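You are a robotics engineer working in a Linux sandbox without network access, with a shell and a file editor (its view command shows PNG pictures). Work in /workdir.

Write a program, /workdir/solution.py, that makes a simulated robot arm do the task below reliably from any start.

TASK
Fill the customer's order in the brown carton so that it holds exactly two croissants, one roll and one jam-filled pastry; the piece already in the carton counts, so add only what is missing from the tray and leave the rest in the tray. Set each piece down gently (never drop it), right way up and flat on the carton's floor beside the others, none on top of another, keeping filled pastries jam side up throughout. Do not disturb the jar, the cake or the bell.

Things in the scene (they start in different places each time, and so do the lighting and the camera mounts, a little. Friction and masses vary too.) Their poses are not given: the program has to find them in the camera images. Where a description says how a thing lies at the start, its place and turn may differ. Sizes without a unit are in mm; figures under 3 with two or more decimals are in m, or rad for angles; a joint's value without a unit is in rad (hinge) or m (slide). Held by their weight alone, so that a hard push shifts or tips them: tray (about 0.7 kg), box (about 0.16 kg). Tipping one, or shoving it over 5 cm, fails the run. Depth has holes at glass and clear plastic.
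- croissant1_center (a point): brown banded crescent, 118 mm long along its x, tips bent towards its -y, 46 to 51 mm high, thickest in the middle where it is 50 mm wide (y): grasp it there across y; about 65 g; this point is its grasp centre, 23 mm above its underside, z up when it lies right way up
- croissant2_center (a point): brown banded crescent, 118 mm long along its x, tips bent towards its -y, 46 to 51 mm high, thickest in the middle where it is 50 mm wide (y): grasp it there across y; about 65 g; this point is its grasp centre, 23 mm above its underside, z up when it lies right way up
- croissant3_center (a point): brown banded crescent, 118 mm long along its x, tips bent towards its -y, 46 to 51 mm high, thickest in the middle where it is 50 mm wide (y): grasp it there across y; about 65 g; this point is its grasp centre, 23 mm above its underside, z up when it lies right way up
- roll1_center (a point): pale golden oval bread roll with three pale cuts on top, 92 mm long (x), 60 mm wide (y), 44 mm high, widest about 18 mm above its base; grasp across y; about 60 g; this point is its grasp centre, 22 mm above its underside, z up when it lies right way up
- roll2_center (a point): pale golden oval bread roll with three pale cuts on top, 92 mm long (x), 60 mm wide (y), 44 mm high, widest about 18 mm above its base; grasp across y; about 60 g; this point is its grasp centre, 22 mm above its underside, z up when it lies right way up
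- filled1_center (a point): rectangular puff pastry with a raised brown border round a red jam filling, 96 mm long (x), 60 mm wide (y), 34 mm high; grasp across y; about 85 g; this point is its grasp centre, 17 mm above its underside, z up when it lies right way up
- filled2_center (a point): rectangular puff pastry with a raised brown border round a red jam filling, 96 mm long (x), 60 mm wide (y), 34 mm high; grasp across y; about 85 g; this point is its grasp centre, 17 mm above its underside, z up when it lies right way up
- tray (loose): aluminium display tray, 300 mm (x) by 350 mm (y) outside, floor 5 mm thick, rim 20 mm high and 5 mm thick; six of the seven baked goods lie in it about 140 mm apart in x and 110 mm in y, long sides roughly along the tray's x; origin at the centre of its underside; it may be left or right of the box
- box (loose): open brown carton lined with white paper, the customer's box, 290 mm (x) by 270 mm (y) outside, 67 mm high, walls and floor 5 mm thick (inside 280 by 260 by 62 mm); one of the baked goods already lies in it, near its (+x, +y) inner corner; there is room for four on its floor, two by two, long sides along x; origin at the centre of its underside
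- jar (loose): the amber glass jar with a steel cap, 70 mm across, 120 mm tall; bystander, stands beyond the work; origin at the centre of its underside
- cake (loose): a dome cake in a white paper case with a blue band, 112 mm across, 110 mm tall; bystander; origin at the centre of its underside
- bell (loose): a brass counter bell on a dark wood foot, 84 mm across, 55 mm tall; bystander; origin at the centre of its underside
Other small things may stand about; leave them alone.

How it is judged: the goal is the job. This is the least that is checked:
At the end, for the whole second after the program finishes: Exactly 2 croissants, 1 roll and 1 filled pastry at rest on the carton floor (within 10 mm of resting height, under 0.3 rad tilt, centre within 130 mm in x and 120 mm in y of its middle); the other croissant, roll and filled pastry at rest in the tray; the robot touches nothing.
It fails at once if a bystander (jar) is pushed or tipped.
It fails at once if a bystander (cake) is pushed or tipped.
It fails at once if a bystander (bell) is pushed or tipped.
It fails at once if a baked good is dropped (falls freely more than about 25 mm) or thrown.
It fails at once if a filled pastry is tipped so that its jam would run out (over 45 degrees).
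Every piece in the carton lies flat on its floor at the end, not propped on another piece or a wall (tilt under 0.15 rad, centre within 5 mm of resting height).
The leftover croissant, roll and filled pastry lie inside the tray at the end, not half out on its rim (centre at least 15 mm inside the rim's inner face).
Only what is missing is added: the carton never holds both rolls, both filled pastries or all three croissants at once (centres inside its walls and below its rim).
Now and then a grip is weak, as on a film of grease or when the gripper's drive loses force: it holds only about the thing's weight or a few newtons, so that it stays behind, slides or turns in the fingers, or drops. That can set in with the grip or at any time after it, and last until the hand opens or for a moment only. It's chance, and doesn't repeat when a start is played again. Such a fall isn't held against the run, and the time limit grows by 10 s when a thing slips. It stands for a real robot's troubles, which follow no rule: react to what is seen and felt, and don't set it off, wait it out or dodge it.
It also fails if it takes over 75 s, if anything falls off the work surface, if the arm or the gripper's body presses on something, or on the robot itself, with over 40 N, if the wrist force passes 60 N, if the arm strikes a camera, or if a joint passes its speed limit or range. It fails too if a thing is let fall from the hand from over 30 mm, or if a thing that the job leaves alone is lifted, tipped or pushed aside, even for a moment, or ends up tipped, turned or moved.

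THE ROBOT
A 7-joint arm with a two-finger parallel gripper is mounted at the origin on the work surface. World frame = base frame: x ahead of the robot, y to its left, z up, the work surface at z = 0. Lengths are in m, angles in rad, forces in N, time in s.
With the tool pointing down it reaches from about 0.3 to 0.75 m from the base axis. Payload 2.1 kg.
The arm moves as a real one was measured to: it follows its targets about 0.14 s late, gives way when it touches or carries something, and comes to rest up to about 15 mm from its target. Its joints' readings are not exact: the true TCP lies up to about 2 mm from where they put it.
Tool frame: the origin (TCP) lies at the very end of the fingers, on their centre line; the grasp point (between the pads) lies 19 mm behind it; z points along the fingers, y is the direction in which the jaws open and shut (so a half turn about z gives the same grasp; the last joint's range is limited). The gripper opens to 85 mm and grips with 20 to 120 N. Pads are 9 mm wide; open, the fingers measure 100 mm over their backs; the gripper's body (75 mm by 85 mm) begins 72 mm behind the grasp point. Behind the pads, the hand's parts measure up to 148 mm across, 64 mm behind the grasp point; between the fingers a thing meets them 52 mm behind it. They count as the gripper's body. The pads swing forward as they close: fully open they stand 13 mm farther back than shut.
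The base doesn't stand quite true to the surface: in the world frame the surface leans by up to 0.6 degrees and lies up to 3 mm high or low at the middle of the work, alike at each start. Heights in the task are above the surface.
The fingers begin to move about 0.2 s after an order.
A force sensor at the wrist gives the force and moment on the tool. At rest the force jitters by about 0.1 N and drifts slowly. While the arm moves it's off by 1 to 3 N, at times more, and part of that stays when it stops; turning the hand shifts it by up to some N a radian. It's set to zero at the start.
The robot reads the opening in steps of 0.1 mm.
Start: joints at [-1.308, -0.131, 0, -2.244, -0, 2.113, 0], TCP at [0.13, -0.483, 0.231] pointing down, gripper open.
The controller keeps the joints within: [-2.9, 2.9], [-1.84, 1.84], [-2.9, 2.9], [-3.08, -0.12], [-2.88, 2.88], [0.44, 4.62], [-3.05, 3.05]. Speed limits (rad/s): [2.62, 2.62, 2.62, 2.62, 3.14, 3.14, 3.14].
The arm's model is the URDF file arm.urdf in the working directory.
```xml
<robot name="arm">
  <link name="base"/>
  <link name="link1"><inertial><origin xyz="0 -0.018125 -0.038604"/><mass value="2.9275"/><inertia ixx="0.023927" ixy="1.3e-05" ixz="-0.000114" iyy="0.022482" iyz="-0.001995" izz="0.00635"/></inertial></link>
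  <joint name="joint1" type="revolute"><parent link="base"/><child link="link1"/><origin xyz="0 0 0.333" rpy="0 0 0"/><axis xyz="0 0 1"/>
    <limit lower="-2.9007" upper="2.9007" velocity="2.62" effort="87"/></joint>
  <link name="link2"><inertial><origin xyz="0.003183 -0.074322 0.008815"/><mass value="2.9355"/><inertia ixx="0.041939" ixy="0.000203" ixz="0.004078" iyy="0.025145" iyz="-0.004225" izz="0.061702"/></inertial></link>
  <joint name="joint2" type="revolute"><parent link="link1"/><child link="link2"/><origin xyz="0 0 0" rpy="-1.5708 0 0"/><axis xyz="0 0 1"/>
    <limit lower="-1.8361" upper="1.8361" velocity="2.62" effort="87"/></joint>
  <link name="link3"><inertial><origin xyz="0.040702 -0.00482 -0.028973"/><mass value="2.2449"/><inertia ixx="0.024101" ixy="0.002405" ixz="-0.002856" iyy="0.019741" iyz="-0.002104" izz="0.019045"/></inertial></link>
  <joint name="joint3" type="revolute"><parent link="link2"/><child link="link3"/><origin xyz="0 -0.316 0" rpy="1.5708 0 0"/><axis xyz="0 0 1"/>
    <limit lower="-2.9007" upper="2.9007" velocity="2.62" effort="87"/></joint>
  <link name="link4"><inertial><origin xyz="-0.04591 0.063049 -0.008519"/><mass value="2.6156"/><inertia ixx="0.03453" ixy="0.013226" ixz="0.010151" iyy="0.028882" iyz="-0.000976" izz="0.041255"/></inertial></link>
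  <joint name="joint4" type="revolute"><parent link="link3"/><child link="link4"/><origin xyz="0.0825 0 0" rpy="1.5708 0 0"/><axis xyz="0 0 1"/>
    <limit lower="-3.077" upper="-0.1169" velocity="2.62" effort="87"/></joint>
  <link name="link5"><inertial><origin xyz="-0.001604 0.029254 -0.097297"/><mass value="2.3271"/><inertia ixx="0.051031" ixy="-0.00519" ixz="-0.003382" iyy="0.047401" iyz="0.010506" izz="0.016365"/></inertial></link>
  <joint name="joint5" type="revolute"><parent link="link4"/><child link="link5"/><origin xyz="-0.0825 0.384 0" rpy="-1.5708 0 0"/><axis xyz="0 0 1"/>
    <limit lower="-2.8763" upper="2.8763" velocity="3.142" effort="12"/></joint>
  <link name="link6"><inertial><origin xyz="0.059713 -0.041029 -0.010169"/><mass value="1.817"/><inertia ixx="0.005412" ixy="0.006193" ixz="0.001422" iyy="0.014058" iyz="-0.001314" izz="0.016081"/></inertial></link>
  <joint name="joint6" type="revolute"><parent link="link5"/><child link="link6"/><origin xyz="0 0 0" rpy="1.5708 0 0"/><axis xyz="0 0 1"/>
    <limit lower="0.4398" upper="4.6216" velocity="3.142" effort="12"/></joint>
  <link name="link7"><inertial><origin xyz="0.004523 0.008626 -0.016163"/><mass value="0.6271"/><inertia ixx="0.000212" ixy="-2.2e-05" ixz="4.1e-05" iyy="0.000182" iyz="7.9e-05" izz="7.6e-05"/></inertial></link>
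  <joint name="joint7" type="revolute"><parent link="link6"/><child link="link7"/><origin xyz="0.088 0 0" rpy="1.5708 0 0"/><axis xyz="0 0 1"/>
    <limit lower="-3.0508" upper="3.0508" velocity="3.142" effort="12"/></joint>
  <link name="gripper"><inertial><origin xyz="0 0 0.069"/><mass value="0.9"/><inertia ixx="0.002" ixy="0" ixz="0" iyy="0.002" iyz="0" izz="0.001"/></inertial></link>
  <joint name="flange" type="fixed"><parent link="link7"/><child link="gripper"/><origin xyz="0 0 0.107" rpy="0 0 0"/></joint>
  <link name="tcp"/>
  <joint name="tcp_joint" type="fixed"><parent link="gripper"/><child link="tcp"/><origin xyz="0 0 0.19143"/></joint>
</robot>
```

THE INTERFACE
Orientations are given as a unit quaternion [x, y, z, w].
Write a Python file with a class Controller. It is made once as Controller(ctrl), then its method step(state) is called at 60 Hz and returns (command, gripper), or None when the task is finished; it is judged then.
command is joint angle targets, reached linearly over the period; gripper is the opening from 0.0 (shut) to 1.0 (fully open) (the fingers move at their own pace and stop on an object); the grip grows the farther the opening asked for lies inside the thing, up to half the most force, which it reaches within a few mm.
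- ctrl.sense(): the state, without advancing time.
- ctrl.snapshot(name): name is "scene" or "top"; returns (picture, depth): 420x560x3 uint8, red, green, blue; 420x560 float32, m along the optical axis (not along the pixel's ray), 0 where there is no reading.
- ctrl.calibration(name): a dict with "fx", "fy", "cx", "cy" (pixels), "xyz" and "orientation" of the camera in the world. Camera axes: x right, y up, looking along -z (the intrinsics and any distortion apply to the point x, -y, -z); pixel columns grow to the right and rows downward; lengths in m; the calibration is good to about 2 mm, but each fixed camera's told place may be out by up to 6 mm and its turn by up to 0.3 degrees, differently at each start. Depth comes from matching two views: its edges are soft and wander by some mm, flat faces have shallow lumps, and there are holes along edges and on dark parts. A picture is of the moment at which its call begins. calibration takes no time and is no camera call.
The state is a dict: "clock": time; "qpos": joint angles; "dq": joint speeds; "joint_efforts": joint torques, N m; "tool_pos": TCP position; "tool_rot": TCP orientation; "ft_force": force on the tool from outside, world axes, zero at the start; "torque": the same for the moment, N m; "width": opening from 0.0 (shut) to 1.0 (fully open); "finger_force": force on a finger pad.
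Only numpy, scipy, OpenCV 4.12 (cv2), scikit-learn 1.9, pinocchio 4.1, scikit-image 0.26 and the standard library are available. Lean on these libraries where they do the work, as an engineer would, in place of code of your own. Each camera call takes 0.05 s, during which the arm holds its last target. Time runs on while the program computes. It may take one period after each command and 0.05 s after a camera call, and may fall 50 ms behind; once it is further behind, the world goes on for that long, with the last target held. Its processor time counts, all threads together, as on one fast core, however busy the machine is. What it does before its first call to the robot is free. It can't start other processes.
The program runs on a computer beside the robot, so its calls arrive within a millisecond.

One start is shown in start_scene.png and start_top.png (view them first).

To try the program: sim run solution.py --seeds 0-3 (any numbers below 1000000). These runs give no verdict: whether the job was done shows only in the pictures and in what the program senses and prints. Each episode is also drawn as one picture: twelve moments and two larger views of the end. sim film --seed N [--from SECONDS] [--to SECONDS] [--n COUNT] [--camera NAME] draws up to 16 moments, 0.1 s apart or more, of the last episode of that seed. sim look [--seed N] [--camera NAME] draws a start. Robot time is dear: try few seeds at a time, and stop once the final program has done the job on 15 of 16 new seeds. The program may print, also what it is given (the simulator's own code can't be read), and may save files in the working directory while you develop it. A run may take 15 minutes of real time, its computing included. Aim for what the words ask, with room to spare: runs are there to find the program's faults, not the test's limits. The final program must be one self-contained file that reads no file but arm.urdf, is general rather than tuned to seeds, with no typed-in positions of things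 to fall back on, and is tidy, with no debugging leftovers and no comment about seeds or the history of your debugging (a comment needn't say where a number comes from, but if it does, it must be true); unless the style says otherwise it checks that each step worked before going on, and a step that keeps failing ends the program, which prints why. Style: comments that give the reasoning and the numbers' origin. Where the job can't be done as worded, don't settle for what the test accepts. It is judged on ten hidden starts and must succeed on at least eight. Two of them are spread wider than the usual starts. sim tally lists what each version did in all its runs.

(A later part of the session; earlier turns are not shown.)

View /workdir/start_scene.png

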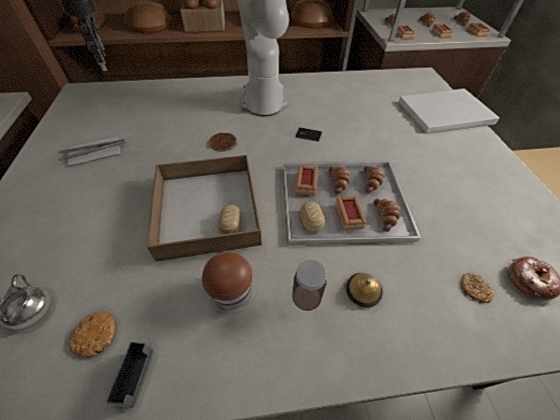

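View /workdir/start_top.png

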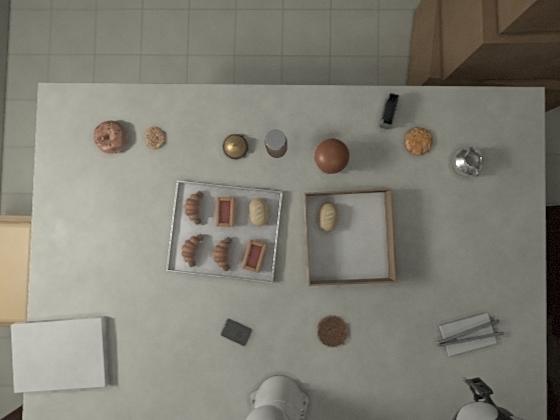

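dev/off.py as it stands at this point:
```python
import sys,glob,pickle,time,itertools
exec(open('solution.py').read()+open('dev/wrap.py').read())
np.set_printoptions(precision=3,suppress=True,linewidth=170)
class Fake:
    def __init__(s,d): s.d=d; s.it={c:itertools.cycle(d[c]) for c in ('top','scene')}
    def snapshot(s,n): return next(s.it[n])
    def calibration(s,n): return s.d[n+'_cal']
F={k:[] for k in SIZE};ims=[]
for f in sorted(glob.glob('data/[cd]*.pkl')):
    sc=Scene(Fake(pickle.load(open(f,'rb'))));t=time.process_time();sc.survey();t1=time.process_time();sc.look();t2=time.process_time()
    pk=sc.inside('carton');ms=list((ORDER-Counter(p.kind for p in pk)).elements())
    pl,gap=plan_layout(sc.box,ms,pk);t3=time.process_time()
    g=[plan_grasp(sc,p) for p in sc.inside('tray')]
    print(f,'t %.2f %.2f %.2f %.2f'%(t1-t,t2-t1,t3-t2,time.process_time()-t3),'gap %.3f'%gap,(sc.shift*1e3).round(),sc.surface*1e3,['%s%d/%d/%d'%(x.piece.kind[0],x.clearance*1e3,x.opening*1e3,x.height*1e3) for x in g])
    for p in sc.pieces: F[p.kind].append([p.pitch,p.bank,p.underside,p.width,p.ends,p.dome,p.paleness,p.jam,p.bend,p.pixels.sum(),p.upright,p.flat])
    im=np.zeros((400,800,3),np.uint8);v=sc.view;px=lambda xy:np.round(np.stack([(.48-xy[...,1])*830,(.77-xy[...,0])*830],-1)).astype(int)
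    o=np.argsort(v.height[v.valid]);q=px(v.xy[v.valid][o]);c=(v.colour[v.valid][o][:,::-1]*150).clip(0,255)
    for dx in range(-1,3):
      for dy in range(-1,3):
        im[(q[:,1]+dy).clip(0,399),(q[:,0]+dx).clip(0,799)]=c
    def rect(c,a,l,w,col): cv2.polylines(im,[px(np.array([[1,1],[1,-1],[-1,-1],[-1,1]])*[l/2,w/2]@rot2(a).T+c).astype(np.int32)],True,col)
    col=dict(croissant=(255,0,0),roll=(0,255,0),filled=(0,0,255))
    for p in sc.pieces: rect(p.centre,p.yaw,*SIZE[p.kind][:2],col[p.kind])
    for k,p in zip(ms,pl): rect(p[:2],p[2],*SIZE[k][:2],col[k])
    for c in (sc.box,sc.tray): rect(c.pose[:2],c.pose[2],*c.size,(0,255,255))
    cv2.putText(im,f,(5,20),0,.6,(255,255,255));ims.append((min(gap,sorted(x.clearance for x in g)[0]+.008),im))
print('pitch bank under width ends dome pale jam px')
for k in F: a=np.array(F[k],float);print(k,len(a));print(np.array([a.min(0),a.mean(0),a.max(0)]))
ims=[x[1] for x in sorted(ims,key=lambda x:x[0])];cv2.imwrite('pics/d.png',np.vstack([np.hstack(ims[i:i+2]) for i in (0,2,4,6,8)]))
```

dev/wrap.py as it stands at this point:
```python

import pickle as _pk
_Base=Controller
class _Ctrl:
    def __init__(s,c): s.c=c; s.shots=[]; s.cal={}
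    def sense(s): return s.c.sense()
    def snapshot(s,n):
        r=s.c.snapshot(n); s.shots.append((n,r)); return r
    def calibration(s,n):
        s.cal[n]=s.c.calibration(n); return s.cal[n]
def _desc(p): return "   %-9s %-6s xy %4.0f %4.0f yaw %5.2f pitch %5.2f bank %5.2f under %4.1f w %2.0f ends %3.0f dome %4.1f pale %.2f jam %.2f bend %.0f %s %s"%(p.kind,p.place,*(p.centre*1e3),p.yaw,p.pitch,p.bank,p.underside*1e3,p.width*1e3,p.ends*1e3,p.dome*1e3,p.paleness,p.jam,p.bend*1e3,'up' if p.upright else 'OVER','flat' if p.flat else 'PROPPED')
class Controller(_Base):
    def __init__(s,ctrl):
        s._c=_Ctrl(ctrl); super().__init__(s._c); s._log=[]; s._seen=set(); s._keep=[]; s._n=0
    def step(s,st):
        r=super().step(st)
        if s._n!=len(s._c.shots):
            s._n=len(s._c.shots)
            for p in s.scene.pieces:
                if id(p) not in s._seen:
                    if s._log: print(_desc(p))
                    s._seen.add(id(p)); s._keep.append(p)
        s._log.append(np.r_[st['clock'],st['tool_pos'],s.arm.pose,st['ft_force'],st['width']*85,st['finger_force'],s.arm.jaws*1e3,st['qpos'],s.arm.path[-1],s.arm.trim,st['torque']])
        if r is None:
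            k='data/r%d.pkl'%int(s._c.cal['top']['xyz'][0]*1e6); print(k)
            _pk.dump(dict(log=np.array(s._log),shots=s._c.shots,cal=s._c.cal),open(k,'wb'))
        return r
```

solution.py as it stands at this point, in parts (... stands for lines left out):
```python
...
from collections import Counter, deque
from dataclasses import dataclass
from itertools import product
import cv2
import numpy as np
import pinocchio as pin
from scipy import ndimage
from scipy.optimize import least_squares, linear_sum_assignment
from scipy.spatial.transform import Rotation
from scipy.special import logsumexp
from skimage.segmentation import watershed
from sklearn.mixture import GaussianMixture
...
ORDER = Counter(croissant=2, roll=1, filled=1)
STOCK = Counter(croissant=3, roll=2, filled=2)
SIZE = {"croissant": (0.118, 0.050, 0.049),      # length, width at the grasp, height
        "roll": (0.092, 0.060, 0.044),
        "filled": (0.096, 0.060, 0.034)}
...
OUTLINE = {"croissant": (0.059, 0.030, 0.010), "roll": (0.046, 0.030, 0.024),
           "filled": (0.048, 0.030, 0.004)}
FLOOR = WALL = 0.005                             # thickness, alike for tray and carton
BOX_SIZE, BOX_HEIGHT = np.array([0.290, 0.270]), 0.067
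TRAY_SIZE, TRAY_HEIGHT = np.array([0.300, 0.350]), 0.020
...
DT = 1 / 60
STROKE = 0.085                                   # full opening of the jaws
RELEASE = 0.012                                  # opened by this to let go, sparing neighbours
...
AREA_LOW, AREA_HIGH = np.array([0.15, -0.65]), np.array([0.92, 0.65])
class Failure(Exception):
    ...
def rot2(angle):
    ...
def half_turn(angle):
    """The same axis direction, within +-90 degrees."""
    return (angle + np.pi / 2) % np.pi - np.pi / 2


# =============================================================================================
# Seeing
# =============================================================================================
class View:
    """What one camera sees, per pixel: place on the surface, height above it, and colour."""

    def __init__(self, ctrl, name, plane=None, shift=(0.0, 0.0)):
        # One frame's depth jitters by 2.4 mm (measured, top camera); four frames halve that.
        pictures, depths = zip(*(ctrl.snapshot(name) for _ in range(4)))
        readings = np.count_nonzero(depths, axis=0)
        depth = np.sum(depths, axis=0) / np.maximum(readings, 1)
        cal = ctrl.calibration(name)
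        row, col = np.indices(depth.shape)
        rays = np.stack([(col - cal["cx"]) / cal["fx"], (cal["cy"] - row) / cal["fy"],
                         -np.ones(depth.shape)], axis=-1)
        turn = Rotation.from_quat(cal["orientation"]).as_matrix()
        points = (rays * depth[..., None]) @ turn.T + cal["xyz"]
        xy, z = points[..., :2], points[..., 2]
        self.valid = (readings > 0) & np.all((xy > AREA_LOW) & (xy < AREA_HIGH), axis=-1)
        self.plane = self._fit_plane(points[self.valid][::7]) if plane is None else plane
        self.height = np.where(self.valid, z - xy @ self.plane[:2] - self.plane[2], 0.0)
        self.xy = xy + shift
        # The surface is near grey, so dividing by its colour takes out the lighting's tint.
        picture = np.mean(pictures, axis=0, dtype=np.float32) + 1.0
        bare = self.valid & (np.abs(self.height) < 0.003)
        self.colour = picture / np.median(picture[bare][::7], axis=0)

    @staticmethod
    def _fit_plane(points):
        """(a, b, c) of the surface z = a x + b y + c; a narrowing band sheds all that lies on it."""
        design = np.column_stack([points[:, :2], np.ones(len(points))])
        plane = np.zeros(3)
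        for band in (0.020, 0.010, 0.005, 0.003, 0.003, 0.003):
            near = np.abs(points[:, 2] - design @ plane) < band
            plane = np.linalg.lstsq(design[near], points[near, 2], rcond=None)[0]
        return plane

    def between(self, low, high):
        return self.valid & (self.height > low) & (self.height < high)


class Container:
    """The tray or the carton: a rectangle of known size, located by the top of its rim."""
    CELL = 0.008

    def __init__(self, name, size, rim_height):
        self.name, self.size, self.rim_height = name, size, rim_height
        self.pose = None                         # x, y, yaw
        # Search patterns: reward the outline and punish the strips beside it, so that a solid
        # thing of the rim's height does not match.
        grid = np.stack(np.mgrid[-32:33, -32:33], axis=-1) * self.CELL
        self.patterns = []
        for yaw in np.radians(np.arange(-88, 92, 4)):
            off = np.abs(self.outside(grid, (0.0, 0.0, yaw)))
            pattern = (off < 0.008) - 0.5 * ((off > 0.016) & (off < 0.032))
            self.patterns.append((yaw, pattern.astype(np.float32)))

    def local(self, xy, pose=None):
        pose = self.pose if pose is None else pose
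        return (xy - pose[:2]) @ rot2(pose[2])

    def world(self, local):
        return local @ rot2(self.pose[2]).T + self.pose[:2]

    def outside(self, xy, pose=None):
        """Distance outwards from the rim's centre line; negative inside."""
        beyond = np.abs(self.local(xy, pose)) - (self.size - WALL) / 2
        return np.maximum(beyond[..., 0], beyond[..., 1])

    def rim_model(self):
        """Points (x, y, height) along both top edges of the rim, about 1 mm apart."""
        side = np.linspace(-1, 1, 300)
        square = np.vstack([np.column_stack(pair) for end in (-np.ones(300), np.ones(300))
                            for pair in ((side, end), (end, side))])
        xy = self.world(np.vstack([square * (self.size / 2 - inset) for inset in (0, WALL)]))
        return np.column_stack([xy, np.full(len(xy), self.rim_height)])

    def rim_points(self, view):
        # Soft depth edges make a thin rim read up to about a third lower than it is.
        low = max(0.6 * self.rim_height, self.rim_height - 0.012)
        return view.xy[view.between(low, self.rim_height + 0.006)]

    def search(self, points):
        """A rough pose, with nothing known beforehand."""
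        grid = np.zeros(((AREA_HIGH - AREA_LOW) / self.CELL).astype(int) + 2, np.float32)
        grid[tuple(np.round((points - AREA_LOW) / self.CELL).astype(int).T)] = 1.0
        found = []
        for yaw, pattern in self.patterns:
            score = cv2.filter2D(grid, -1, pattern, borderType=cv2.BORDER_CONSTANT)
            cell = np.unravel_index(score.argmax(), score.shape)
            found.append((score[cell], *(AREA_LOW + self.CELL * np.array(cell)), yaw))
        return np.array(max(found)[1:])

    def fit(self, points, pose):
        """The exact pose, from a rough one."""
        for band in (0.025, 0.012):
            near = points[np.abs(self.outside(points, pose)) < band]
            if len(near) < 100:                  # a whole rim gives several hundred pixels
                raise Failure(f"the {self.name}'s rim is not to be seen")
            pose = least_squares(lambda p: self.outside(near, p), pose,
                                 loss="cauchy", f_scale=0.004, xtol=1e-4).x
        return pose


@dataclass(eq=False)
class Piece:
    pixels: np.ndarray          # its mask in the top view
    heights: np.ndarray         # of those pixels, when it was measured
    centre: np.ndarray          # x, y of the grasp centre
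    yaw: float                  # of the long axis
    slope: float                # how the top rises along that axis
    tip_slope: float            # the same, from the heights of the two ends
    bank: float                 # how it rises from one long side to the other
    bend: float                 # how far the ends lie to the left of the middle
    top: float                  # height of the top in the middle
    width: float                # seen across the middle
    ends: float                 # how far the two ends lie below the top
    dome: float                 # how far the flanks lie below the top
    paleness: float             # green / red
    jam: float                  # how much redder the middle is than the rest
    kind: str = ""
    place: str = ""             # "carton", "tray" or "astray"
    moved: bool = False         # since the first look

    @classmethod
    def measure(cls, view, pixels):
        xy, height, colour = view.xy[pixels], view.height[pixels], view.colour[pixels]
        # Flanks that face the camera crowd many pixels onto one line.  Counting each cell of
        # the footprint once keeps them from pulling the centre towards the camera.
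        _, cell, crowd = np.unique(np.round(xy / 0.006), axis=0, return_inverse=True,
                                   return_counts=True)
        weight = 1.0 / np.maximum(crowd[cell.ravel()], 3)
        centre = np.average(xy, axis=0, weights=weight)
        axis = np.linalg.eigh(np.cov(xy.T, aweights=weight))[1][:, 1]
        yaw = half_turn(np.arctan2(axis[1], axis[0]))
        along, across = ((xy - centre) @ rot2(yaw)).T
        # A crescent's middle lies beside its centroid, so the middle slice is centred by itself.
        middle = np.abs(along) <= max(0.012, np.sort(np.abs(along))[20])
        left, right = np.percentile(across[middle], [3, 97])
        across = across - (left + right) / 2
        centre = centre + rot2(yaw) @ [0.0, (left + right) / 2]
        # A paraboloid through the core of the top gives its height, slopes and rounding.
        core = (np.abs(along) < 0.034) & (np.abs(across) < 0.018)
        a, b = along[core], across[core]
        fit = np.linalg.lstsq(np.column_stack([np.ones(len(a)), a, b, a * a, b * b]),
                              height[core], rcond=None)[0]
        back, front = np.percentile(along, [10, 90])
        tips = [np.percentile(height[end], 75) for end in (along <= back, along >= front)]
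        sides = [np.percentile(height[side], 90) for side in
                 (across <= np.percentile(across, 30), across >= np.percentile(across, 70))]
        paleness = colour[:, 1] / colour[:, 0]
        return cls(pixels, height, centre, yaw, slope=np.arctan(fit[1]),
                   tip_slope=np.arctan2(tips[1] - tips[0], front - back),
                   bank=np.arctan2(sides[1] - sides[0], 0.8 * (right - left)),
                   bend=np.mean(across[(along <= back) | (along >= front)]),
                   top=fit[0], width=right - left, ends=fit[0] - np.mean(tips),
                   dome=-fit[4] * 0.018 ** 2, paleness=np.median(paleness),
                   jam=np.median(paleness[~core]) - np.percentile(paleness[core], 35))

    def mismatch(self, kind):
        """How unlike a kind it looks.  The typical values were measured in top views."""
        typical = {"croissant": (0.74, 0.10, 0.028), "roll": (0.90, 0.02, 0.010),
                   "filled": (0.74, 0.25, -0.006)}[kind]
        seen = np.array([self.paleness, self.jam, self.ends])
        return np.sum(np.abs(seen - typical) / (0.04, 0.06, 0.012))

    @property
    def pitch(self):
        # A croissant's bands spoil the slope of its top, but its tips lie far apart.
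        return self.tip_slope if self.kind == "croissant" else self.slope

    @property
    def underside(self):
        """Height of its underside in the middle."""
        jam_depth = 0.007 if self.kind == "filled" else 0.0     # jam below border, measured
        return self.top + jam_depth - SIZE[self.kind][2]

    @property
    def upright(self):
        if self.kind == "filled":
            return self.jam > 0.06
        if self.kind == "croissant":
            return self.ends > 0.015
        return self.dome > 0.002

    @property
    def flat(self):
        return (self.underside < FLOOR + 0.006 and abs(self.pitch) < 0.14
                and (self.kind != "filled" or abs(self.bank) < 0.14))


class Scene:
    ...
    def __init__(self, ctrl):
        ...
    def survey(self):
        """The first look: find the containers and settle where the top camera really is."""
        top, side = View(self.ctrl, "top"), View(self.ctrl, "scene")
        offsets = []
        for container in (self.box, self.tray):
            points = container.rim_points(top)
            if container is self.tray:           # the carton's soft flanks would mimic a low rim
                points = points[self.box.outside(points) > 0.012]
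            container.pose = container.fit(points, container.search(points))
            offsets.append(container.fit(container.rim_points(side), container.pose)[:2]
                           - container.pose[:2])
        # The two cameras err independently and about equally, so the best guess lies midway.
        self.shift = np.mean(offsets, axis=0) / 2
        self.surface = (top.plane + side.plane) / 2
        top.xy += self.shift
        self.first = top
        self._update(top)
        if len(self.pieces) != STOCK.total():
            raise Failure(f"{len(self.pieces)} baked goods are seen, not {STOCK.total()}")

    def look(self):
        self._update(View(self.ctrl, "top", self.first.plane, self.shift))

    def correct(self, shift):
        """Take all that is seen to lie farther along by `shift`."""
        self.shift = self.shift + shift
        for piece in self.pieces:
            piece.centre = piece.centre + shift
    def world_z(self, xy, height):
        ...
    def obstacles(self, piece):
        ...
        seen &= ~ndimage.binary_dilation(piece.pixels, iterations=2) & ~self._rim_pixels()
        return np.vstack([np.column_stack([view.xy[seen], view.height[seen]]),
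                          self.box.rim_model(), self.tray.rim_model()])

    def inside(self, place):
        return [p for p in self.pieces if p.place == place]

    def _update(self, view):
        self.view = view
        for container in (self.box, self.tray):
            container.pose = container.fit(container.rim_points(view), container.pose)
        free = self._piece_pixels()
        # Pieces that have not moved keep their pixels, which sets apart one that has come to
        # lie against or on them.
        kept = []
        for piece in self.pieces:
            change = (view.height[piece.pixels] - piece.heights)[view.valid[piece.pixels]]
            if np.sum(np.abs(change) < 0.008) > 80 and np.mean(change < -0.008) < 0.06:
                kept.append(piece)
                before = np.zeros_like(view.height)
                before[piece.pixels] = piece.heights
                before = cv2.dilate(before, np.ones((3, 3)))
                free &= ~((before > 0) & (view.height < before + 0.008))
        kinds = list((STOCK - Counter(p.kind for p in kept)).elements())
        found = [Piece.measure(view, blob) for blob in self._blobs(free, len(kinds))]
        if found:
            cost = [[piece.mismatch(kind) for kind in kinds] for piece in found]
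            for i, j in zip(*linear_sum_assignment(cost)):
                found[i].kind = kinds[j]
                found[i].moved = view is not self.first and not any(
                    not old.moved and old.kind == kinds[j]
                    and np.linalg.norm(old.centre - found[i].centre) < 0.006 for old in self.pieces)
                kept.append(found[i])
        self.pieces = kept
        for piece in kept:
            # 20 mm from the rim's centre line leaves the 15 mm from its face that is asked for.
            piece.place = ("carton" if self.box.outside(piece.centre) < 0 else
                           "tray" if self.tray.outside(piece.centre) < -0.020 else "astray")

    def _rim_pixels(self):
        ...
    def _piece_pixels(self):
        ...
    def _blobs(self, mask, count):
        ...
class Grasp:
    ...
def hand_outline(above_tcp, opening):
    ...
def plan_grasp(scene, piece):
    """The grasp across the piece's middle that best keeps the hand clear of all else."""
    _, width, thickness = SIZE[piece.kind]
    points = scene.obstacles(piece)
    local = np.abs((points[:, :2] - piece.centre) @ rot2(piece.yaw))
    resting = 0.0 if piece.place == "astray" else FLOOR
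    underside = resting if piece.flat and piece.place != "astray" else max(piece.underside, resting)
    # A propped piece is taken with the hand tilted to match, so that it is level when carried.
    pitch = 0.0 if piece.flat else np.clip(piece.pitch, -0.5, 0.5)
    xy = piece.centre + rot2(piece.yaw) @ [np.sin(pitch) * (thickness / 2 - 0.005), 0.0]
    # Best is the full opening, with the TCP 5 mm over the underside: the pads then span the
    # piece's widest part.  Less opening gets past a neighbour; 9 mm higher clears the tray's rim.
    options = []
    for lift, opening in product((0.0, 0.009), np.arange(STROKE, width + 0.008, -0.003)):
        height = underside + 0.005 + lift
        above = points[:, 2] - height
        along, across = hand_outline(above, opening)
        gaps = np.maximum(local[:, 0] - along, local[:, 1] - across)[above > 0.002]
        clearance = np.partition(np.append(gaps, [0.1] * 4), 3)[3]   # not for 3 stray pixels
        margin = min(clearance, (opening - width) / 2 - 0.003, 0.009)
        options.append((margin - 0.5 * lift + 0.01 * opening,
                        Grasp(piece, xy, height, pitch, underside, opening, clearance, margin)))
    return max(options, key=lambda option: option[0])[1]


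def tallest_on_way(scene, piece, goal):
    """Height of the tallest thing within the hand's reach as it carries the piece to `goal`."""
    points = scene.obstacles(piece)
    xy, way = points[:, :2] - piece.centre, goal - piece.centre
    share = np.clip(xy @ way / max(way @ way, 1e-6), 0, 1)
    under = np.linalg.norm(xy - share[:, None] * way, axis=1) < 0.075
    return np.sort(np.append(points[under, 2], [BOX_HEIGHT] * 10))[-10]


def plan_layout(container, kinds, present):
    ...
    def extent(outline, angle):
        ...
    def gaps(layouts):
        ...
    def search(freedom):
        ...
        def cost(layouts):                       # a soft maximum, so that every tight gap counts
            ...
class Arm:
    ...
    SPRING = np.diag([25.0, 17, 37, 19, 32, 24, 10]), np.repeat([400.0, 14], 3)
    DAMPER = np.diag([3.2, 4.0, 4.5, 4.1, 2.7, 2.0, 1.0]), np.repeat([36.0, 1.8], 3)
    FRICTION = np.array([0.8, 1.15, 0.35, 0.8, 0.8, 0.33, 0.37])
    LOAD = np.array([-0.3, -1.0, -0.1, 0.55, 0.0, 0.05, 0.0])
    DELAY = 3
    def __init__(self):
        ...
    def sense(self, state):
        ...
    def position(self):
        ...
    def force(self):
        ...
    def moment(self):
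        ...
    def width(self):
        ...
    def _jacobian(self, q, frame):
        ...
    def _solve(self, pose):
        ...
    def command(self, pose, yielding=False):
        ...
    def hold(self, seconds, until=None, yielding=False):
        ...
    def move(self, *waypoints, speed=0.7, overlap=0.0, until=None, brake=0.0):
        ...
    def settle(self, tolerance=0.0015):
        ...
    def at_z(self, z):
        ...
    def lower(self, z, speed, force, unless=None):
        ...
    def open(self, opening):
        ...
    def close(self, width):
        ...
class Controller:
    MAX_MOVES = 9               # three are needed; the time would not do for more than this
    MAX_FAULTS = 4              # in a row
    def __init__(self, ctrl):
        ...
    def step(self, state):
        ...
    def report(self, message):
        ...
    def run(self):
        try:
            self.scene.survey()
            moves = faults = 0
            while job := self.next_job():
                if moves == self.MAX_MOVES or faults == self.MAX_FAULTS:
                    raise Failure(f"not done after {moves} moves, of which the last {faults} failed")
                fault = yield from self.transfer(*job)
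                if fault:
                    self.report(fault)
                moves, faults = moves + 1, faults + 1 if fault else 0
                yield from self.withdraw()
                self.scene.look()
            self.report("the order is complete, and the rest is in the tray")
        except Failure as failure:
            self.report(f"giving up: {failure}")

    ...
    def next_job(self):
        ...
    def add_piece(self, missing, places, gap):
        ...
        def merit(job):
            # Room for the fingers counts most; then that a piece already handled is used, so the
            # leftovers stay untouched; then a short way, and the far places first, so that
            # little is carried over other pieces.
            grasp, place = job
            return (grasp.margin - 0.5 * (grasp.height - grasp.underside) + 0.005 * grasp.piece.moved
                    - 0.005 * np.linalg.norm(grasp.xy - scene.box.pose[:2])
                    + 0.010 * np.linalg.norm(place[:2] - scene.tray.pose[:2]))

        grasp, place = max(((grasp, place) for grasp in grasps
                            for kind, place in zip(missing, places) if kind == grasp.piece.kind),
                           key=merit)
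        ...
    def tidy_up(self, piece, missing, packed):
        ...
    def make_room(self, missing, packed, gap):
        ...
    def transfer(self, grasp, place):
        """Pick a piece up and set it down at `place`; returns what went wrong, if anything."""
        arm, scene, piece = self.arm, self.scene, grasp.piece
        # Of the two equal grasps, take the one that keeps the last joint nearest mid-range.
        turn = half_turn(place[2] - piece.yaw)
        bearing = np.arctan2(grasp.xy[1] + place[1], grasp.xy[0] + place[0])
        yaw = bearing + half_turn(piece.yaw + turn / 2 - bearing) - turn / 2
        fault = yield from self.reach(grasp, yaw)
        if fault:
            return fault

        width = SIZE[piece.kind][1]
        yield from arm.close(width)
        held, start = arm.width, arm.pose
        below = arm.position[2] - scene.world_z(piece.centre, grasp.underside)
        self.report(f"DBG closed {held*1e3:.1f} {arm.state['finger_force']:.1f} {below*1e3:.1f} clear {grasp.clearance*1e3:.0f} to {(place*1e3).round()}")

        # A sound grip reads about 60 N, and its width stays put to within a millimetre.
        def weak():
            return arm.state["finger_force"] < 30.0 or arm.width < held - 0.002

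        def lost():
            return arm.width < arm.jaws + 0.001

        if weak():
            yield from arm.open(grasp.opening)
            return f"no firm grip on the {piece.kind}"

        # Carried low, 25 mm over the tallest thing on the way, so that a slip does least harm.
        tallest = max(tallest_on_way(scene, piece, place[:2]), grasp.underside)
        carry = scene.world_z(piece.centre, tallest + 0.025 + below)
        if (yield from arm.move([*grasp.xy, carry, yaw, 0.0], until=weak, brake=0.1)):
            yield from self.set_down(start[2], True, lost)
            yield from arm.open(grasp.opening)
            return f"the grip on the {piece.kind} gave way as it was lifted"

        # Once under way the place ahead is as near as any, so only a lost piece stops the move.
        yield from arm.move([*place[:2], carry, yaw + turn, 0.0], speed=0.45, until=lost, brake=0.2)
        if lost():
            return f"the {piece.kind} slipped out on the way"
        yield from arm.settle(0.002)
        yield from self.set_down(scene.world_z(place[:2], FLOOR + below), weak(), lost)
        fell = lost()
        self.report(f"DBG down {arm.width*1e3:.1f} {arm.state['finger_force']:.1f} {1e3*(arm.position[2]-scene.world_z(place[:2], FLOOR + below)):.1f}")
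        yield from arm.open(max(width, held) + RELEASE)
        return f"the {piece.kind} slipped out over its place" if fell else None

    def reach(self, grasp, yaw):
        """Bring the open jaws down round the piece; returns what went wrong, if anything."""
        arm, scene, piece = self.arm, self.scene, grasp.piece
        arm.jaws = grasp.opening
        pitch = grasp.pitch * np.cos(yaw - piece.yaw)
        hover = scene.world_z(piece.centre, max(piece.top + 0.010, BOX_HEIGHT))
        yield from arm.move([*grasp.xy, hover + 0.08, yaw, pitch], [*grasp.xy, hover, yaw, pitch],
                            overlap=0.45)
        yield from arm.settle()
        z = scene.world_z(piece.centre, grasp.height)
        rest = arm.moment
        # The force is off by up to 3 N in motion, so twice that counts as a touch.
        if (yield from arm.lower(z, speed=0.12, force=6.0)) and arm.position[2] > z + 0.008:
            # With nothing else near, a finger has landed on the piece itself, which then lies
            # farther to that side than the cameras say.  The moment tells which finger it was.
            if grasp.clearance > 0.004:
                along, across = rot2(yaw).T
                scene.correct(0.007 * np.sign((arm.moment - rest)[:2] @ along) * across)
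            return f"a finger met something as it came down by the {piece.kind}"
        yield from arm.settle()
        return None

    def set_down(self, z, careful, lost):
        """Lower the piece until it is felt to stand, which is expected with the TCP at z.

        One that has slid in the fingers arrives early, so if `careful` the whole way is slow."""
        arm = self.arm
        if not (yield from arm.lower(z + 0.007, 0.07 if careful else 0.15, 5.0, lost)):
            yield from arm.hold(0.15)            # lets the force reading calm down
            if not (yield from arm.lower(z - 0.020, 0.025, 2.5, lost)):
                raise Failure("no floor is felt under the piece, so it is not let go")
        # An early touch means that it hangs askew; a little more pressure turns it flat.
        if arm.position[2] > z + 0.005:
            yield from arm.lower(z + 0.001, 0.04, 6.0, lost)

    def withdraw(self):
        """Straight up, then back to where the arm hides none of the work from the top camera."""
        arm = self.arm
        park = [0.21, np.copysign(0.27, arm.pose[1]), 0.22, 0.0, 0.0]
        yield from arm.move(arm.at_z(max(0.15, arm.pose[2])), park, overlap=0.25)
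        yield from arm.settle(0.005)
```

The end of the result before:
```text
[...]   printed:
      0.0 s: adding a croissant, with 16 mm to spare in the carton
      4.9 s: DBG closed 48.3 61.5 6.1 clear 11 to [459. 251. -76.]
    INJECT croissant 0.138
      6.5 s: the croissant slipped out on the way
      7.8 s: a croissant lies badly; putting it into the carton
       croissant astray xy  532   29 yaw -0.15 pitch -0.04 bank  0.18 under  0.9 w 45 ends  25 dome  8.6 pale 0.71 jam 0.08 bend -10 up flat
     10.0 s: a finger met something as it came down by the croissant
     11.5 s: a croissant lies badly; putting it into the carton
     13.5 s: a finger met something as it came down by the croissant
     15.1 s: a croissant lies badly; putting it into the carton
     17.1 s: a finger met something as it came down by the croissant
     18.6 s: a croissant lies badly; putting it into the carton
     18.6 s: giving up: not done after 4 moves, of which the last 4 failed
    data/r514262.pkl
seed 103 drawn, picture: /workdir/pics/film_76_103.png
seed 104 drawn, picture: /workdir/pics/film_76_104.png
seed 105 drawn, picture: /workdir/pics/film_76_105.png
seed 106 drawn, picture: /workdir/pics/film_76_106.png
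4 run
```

```bash
cd /workdir; python -c "
import cv2,numpy as np
I=[cv2.imread('pics/film_76_%d.png'%i)[675:] for i in range(103,107)]
cv2.imwrite('pics/d.png',np.vstack([cv2.resize(np.hstack([x[150:340,120:480],x[140:330,720:1080]]),None,fx=2.2,fy=2.2,interpolation=cv2.INTER_CUBIC) for x in I]))"
```

View /workdir/pics/d.png

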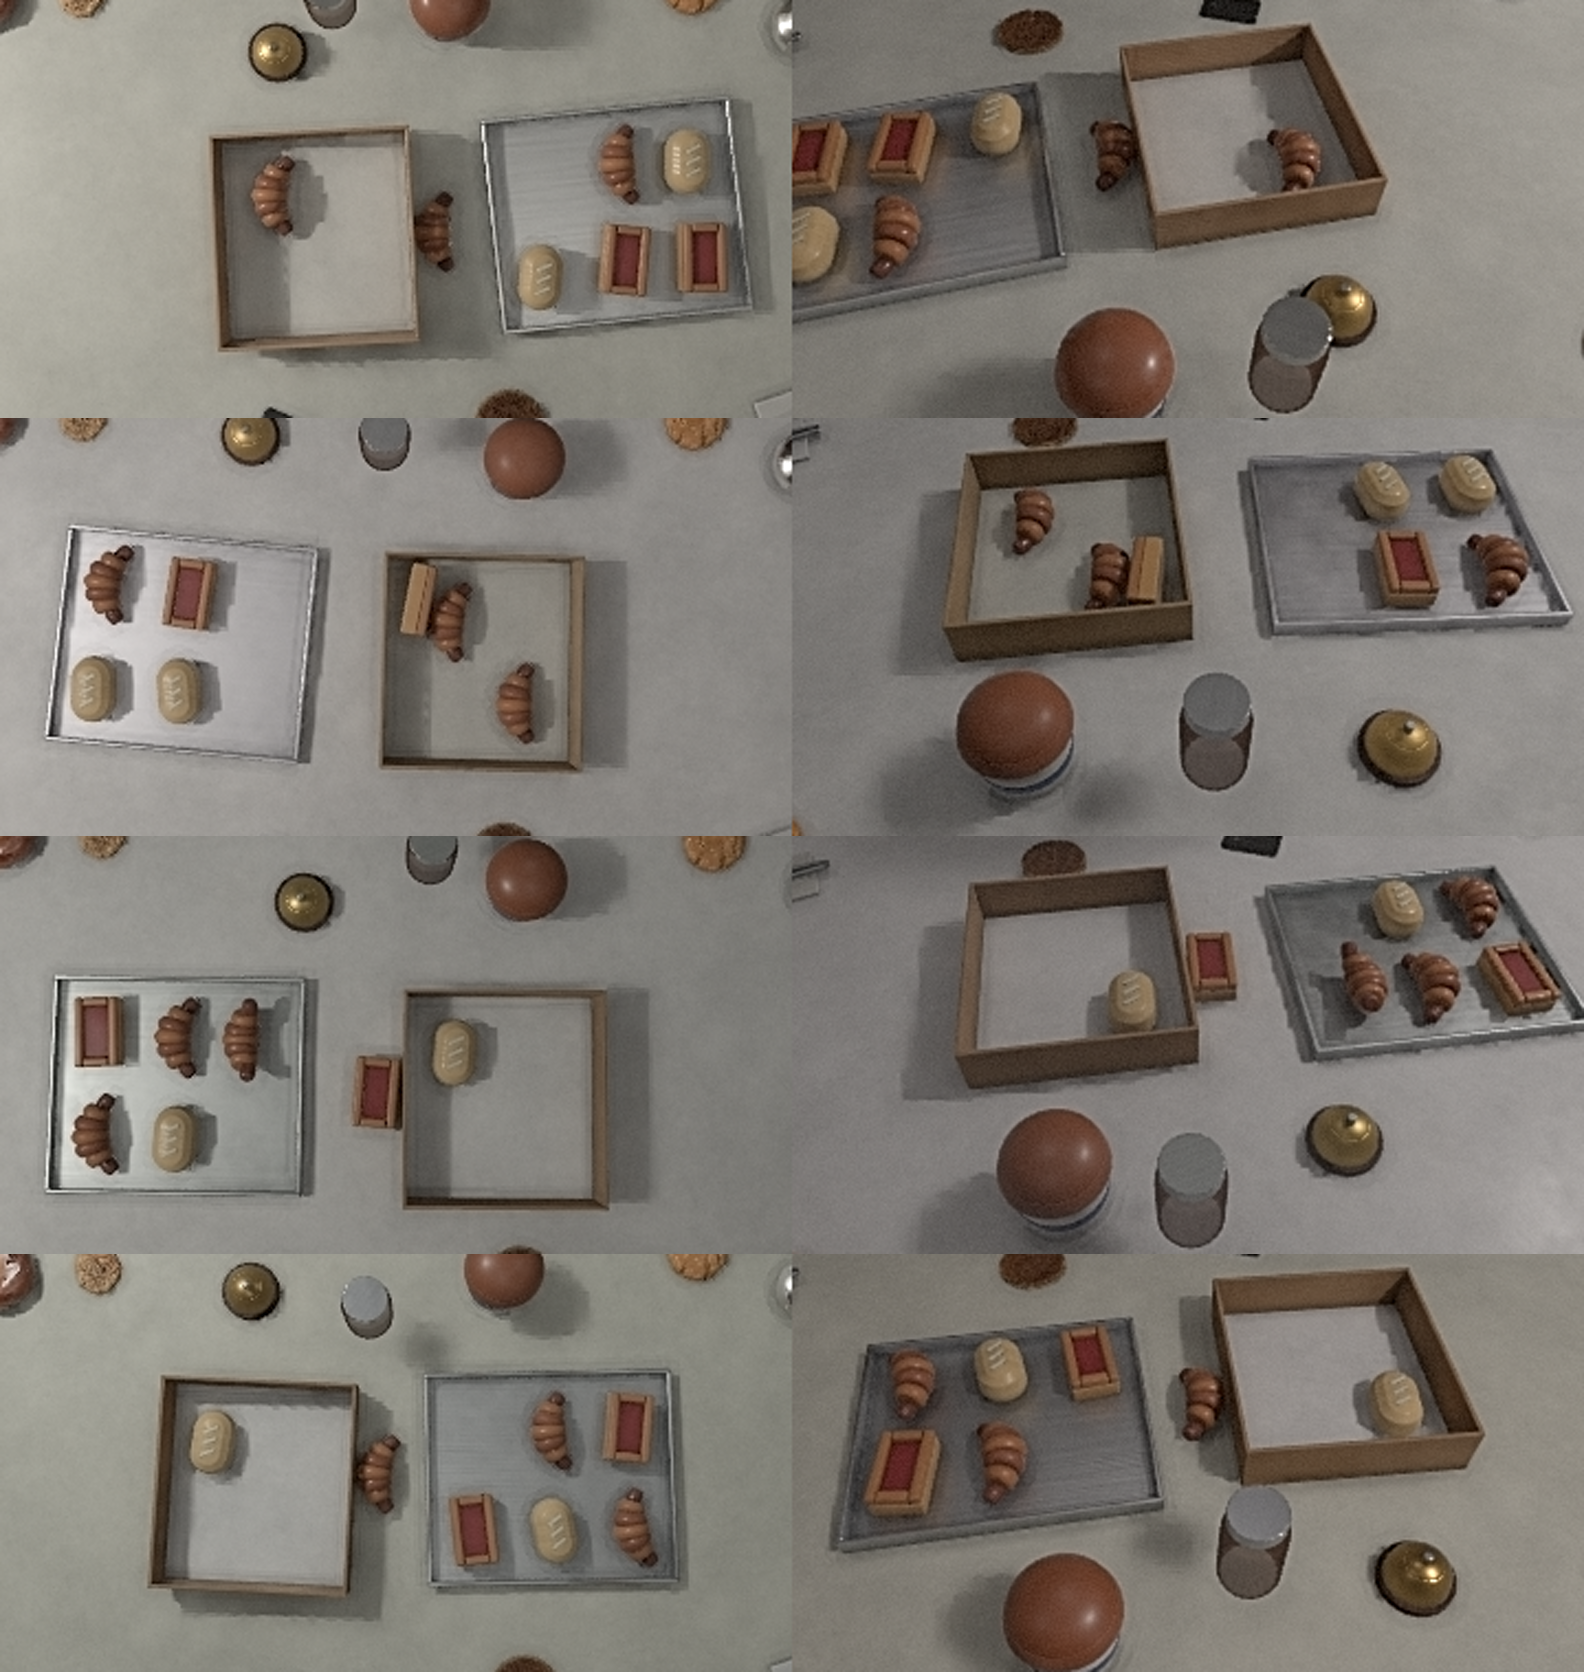

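```bash
cd /workdir; sim tally | tail -2; python - <<'E'
s=open('solution.py').read()
def rep(a,b):
    global s
    assert s.count(a)==1,a
    s=s.replace(a,b)
def between(a,b,new):
    global s
    i=s.index(a);j=s.index(b,i) if b else len(s);s=s[:i]+new+s[j:]
between('''    @property
    def underside''','''    @property
    def upright''','''    @property
    def section(self):
        """Its width and its thickness as it lies; on its side the two change places."""
        _, width, thickness = SIZE[self.kind]
        on_side = not self.upright and self.width < (width + thickness) / 2
        return (thickness, width) if on_side else (width, thickness)

    @property
    def underside(self):
        """Height of its underside in the middle."""
        jam_depth = 0.007 if self.kind == "filled" and self.upright else 0.0    # as measured
        return self.top + jam_depth - self.section[1]

''')
rep('''    def upright(self):
''','''    def upright(self):
        # Each limit is about half the least that was measured on pieces lying right way up.
''')
rep('''    def flat(self):
''','''    def flat(self):
        # Resting pieces were measured up to 3 mm high and 0.07 rad tilted; twice that is propped.
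''')
rep('''    bend: float                 # how far the ends lie to the left of the middle
''','')
rep('''                   bend=np.mean(across[(along <= back) | (along >= front)]),
''','')
rep('''    _, width, thickness = SIZE[piece.kind]
    points = scene.obstacles(piece)
''','''    width, thickness = piece.section
    points = scene.obstacles(piece)
    points = points[np.linalg.norm(points[:, :2] - piece.centre, axis=1) < 0.12]
''')
rep('''    def look(self):
        self._update(View(self.ctrl, "top", self.first.plane, self.shift))
''','''    def look(self, handled):
        """A later look.  The piece just `handled` is measured anew even if it has not moved."""
        self._update(View(self.ctrl, "top", self.first.plane, self.shift), handled)
''')
rep('def _update(self, view):','def _update(self, view, handled=None):')
rep('''            if np.sum(np.abs(change) < 0.008) > 80 and np.mean(change < -0.008) < 0.06:
''','''            if (piece is not handled and np.sum(np.abs(change) < 0.008) > 80
                    and np.mean(change < -0.008) < 0.06):
''')
rep('''        self._update(top)
''','''        self._update(top)
        self.box_start = self.box.pose[:2]
''')
rep('''                fault = yield from self.transfer(*job)
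''','''                grasp, place = job
                if grasp.clearance < 0.0 and (shift := plan_slide(self.scene, grasp.piece)) is not None:
                    fault = yield from self.slide_carton(shift)
                elif grasp.clearance < -0.010:
                    raise Failure(f"there is no room for the fingers beside the {grasp.piece.kind}")
                else:
                    fault = yield from self.transfer(grasp, place)
''')
rep('self.scene.look()','self.scene.look(grasp.piece)')
rep('''def tallest_on_way''','''def plan_slide(scene, piece):
    """How to slide the carton off a piece that has fallen against its outside; None if it can't.

    32 mm makes room for a finger and keeps the carton well within the 50 mm that it may move."""
    box, view = scene.box, scene.view
    if not 0.0 < box.outside(piece.centre) < 0.07:
        return None
    local = box.local(piece.centre)
    axis = np.argmax(np.abs(local) - box.size / 2)
    shift = -0.032 * np.sign(local[axis]) * rot2(box.pose[2])[:, axis]
    xy = view.xy[view.between(0.005, 0.15)]
    in_the_way = (box.outside(xy) > 0.012) & (box.outside(xy - shift) < 0.010)
    if in_the_way.sum() > 15 or np.linalg.norm(box.pose[:2] + shift - scene.box_start) > 0.042:
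        return None
    return shift


def tallest_on_way''')
rep('''    def withdraw(self):''','''    def slide_carton(self, shift):
        """Draw the carton along by the middle of its leading wall, held loosely between the jaws."""
        arm, scene, box = self.arm, self.scene, self.scene.box
        self.report("sliding the carton away from the piece that lies against it")
        ahead = shift / np.linalg.norm(shift)
        wall = box.world(ahead @ rot2(box.pose[2]) * (box.size - WALL) / 2)
        yaw = half_turn(np.arctan2(ahead[1], ahead[0]) + np.pi / 2)
        z = scene.world_z(wall, BOX_HEIGHT - 0.018)
        arm.jaws = 0.026
        yield from arm.move([*wall, z + 0.10, yaw, 0.0], [*wall, z + 0.03, yaw, 0.0], overlap=0.45)
        yield from arm.settle()
        if (yield from arm.lower(z, speed=0.06, force=6.0)):
            return "a finger met something as it came down by the carton's wall"
        rest = arm.force
        goal = wall + shift + ahead * (arm.jaws - WALL) / 2
        # Full, the carton weighs 4.5 N, so it cannot take 10 N to slide it.
        stuck = yield from arm.move([*goal, z, yaw, 0.0], speed=0.06,
                                    until=lambda: np.linalg.norm(arm.force - rest) > 10.0)
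        yield from arm.move(arm.pose - [*(0.008 * ahead), 0, 0, 0])
        return "the carton does not slide" if stuck else None

    def withdraw(self):''')
rep('''        width = SIZE[piece.kind][1]
''','''        width = piece.section[0]
''')
rep('''        if (yield from arm.lower(z, speed=0.12, force=6.0)) and arm.position[2] > z + 0.008:''','''        touched = yield from arm.lower(z, speed=0.11 if grasp.margin > 0.005 else 0.05, force=6.0)
        if touched and arm.position[2] > z + 0.008:''')
rep('''        # An early touch means that it hangs askew; a little more pressure turns it flat.
        if arm.position[2] > z + 0.005:
            yield from arm.lower(z + 0.001, 0.04, 6.0, lost)
''','''        # An early touch means that it hangs askew.  With the grip eased it turns flat between the
        # pads as the hand sinks, where it would topple if let go at once.
        if arm.position[2] > z + 0.005 and not lost():
            grip, arm.jaws = arm.jaws, arm.width + 0.001
            yield from arm.hold(0.3, yielding=True)
            yield from arm.lower(z + 0.001, 0.04, 6.0)
''')
rep('grip, arm.jaws = arm.jaws, arm.width + 0.001','arm.jaws = arm.width + 0.001')
rep('''        def lost():
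            return arm.width < arm.jaws + 0.001
''','''        def lost():
            return arm.width < empty + 0.001
''')
rep('held, start = arm.width, arm.pose','held, empty, start = arm.width, arm.jaws, arm.pose')
open('solution.py','w').write(s)
s=open('dev/wrap.py').read()
s=s.replace(' bend %.0f','').replace('p.bend*1e3,','');open('dev/wrap.py','w').write(s)
E
sed -i 's/p.bend,//; s/sc.look()/sc.look(None)/' dev/off.py
sed -i 's/s.done<2/s.done<1/' dev/drop.py
cat >> dev/drop.py <<'E'
E
cat solution.py dev/wrap.py dev/drop.py > dev/inject.py; sim run dev/inject.py --seeds 103-104;  sim run dev/inject.py --seeds 106
cat solution.py dev/wrap.py - > dev/offset.py <<'E'
_s=Scene.survey
def survey(s):
    _s(s); s.correct(np.array([0,.017])); s.box.pose[1]+=.017; s.tray.pose[1]+=.017; s.view.xy+=[0,.017]; print('shift',s.shift)
Scene.survey=survey
E
sim run dev/offset.py --seeds 133
```

```text
version 9, dev/inject.py: 4 runs, on seeds 103-106; peak wrist force 27 N, highest fall 64 mm, largest shift of a thing to be left alone 0 mm
The program as it stands hasn't run.
seed 103: ran (9.06 s, 0.61 s of it while the program computed)
  peaks (forces smoothed over 0.04 s; joint_speed as a share of its limit): {'wrist_N': 3.65, 'joint_speed': 0.52}
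  printed:
      0.0 s: adding a croissant, with 22 mm to spare in the carton
      4.6 s: DBG closed 48.5 61.5 6.0 clear 9 to [431.  44.  44.]
    INJECT croissant 0.161
      6.0 s: the croissant slipped out on the way
      7.4 s: a croissant lies badly; putting it into the carton
      7.4 s: giving up: there is no room for the fingers beside the croissant
       croissant astray xy  495  -64 yaw  0.04 pitch -0.01 bank  0.28 under  1.6 w 39 ends  27 dome 11.0 pale 0.68 jam 0.07 up flat
    data/r527670.pkl
seed 104: ran (31.88 s, 0.93 s of it while the program computed)
  peaks (forces smoothed over 0.04 s; joint_speed as a share of its limit): {'wrist_N': 25.38, 'joint_speed': 0.71}
  printed:
      0.0 s: adding a croissant, with 21 mm to spare in the carton
      5.0 s: DBG closed 48.5 61.9 6.0 clear 10 to [ 434. -180.  -20.]
    INJECT croissant 0.135
      8.4 s: DBG down 48.8 40.4 32.2
     10.1 s: adding a filled, with 21 mm to spare in the carton
       croissant carton xy  435 -178 yaw  0.01 pitch  0.04 bank  0.05 under  7.2 w 51 ends  27 dome  9.6 pale 0.71 jam 0.08 up flat
     14.2 s: DBG closed 57.6 64.5 6.5 clear 13 to [ 564. -175.  -18.]
     18.3 s: DBG down 57.6 66.8 -1.0
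     20.2 s: adding a roll, with 22 mm to spare in the carton
       filled    carton xy  567 -174 yaw  0.02 pitch -0.00 bank -0.03 under  2.2 w 59 ends  -8 dome -4.3 pale 0.73 jam 0.28 up flat
     24.3 s: DBG closed 55.8 62.9 6.1 clear 32 to [425. -77. -17.]
     28.5 s: DBG down 55.8 66.6 -0.9
     30.3 s: the order is complete, and the rest is in the tray
       roll      carton xy  428  -77 yaw -0.16 pitch -0.05 bank -0.02 under  6.9 w 57 ends  11 dome  5.3 pale 0.89 jam 0.01 up flat
    data/r540662.pkl
seed 103 drawn, picture: /workdir/pics/film_78_103.png
seed 104 drawn, picture: /workdir/pics/film_78_104.png
2 run
seed 106: ran (9.27 s, 0.71 s of it while the program computed)
  peaks (forces smoothed over 0.04 s; joint_speed as a share of its limit): {'wrist_N': 4.17, 'joint_speed': 0.52}
  printed:
      0.0 s: adding a croissant, with 16 mm to spare in the carton
      4.7 s: DBG closed 48.3 61.5 6.0 clear 11 to [459. 251. -76.]
    INJECT croissant 0.146
      6.3 s: the croissant slipped out on the way
      7.6 s: a croissant lies badly; putting it into the carton
      7.6 s: giving up: there is no room for the fingers beside the croissant
       croissant astray xy  535   29 yaw -0.22 pitch  0.02 bank  0.21 under  1.1 w 45 ends  25 dome  8.8 pale 0.71 jam 0.08 up flat
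    data/r514262.pkl
seed 106 drawn, picture: /workdir/pics/film_79_106.png
1 run
seed 133: ran (41.98 s, 1.51 s of it while the program computed)
  peaks (forces smoothed over 0.04 s; joint_speed as a share of its limit): {'wrist_N': 15.23, 'joint_speed': 0.74}
  printed:
    shift [0.00020085 0.01691471]
      0.0 s: adding a croissant, with 22 mm to spare in the carton
      4.9 s: DBG closed 48.2 61.9 6.1 clear 12 to [ 531. -339.   93.]
      9.4 s: DBG down 49.7 10.1 -8.4
     11.2 s: adding a roll, with 16 mm to spare in the carton
       croissant carton xy  531 -324 yaw  0.08 pitch  0.02 bank  0.09 under  7.5 w 52 ends  27 dome 12.0 pale 0.72 jam 0.08 up flat
     13.9 s: a finger met something as it came down by the roll
     15.5 s: adding a roll, with 16 mm to spare in the carton
       roll      tray   xy  535  133 yaw  0.15 pitch  0.01 bank  0.04 under  6.6 w 55 ends  12 dome  6.4 pale 0.91 jam 0.02 up flat
     19.2 s: DBG closed 55.4 63.2 6.3 clear 23 to [ 660. -327.   92.]
     23.7 s: DBG down 55.4 63.4 0.8
     25.7 s: adding a filled, with 16 mm to spare in the carton
       roll      carton xy  658 -316 yaw  0.25 pitch -0.00 bank -0.09 under  6.4 w 64 ends  10 dome  5.5 pale 0.89 jam 0.01 up flat
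     28.3 s: a finger met something as it came down by the filled
     30.3 s: adding a filled, with 16 mm to spare in the carton
       filled    tray   xy  678   18 yaw -0.15 pitch  0.01 bank -0.01 under  4.7 w 56 ends  -4 dome -2.9 pale 0.75 jam 0.22 up flat
     33.9 s: DBG closed 57.4 64.0 6.3 clear 11 to [ 513. -244.   92.]
     38.5 s: DBG down 57.4 65.6 0.6
     40.3 s: the order is complete, and the rest is in the tray
       filled    carton xy  513 -240 yaw  0.21 pitch  0.04 bank  0.03 under  3.6 w 65 ends  -7 dome -2.7 pale 0.76 jam 0.27 up flat
    data/r524900.pkl
seed 133 drawn, picture: /workdir/pics/film_80_133.png
1 run
```

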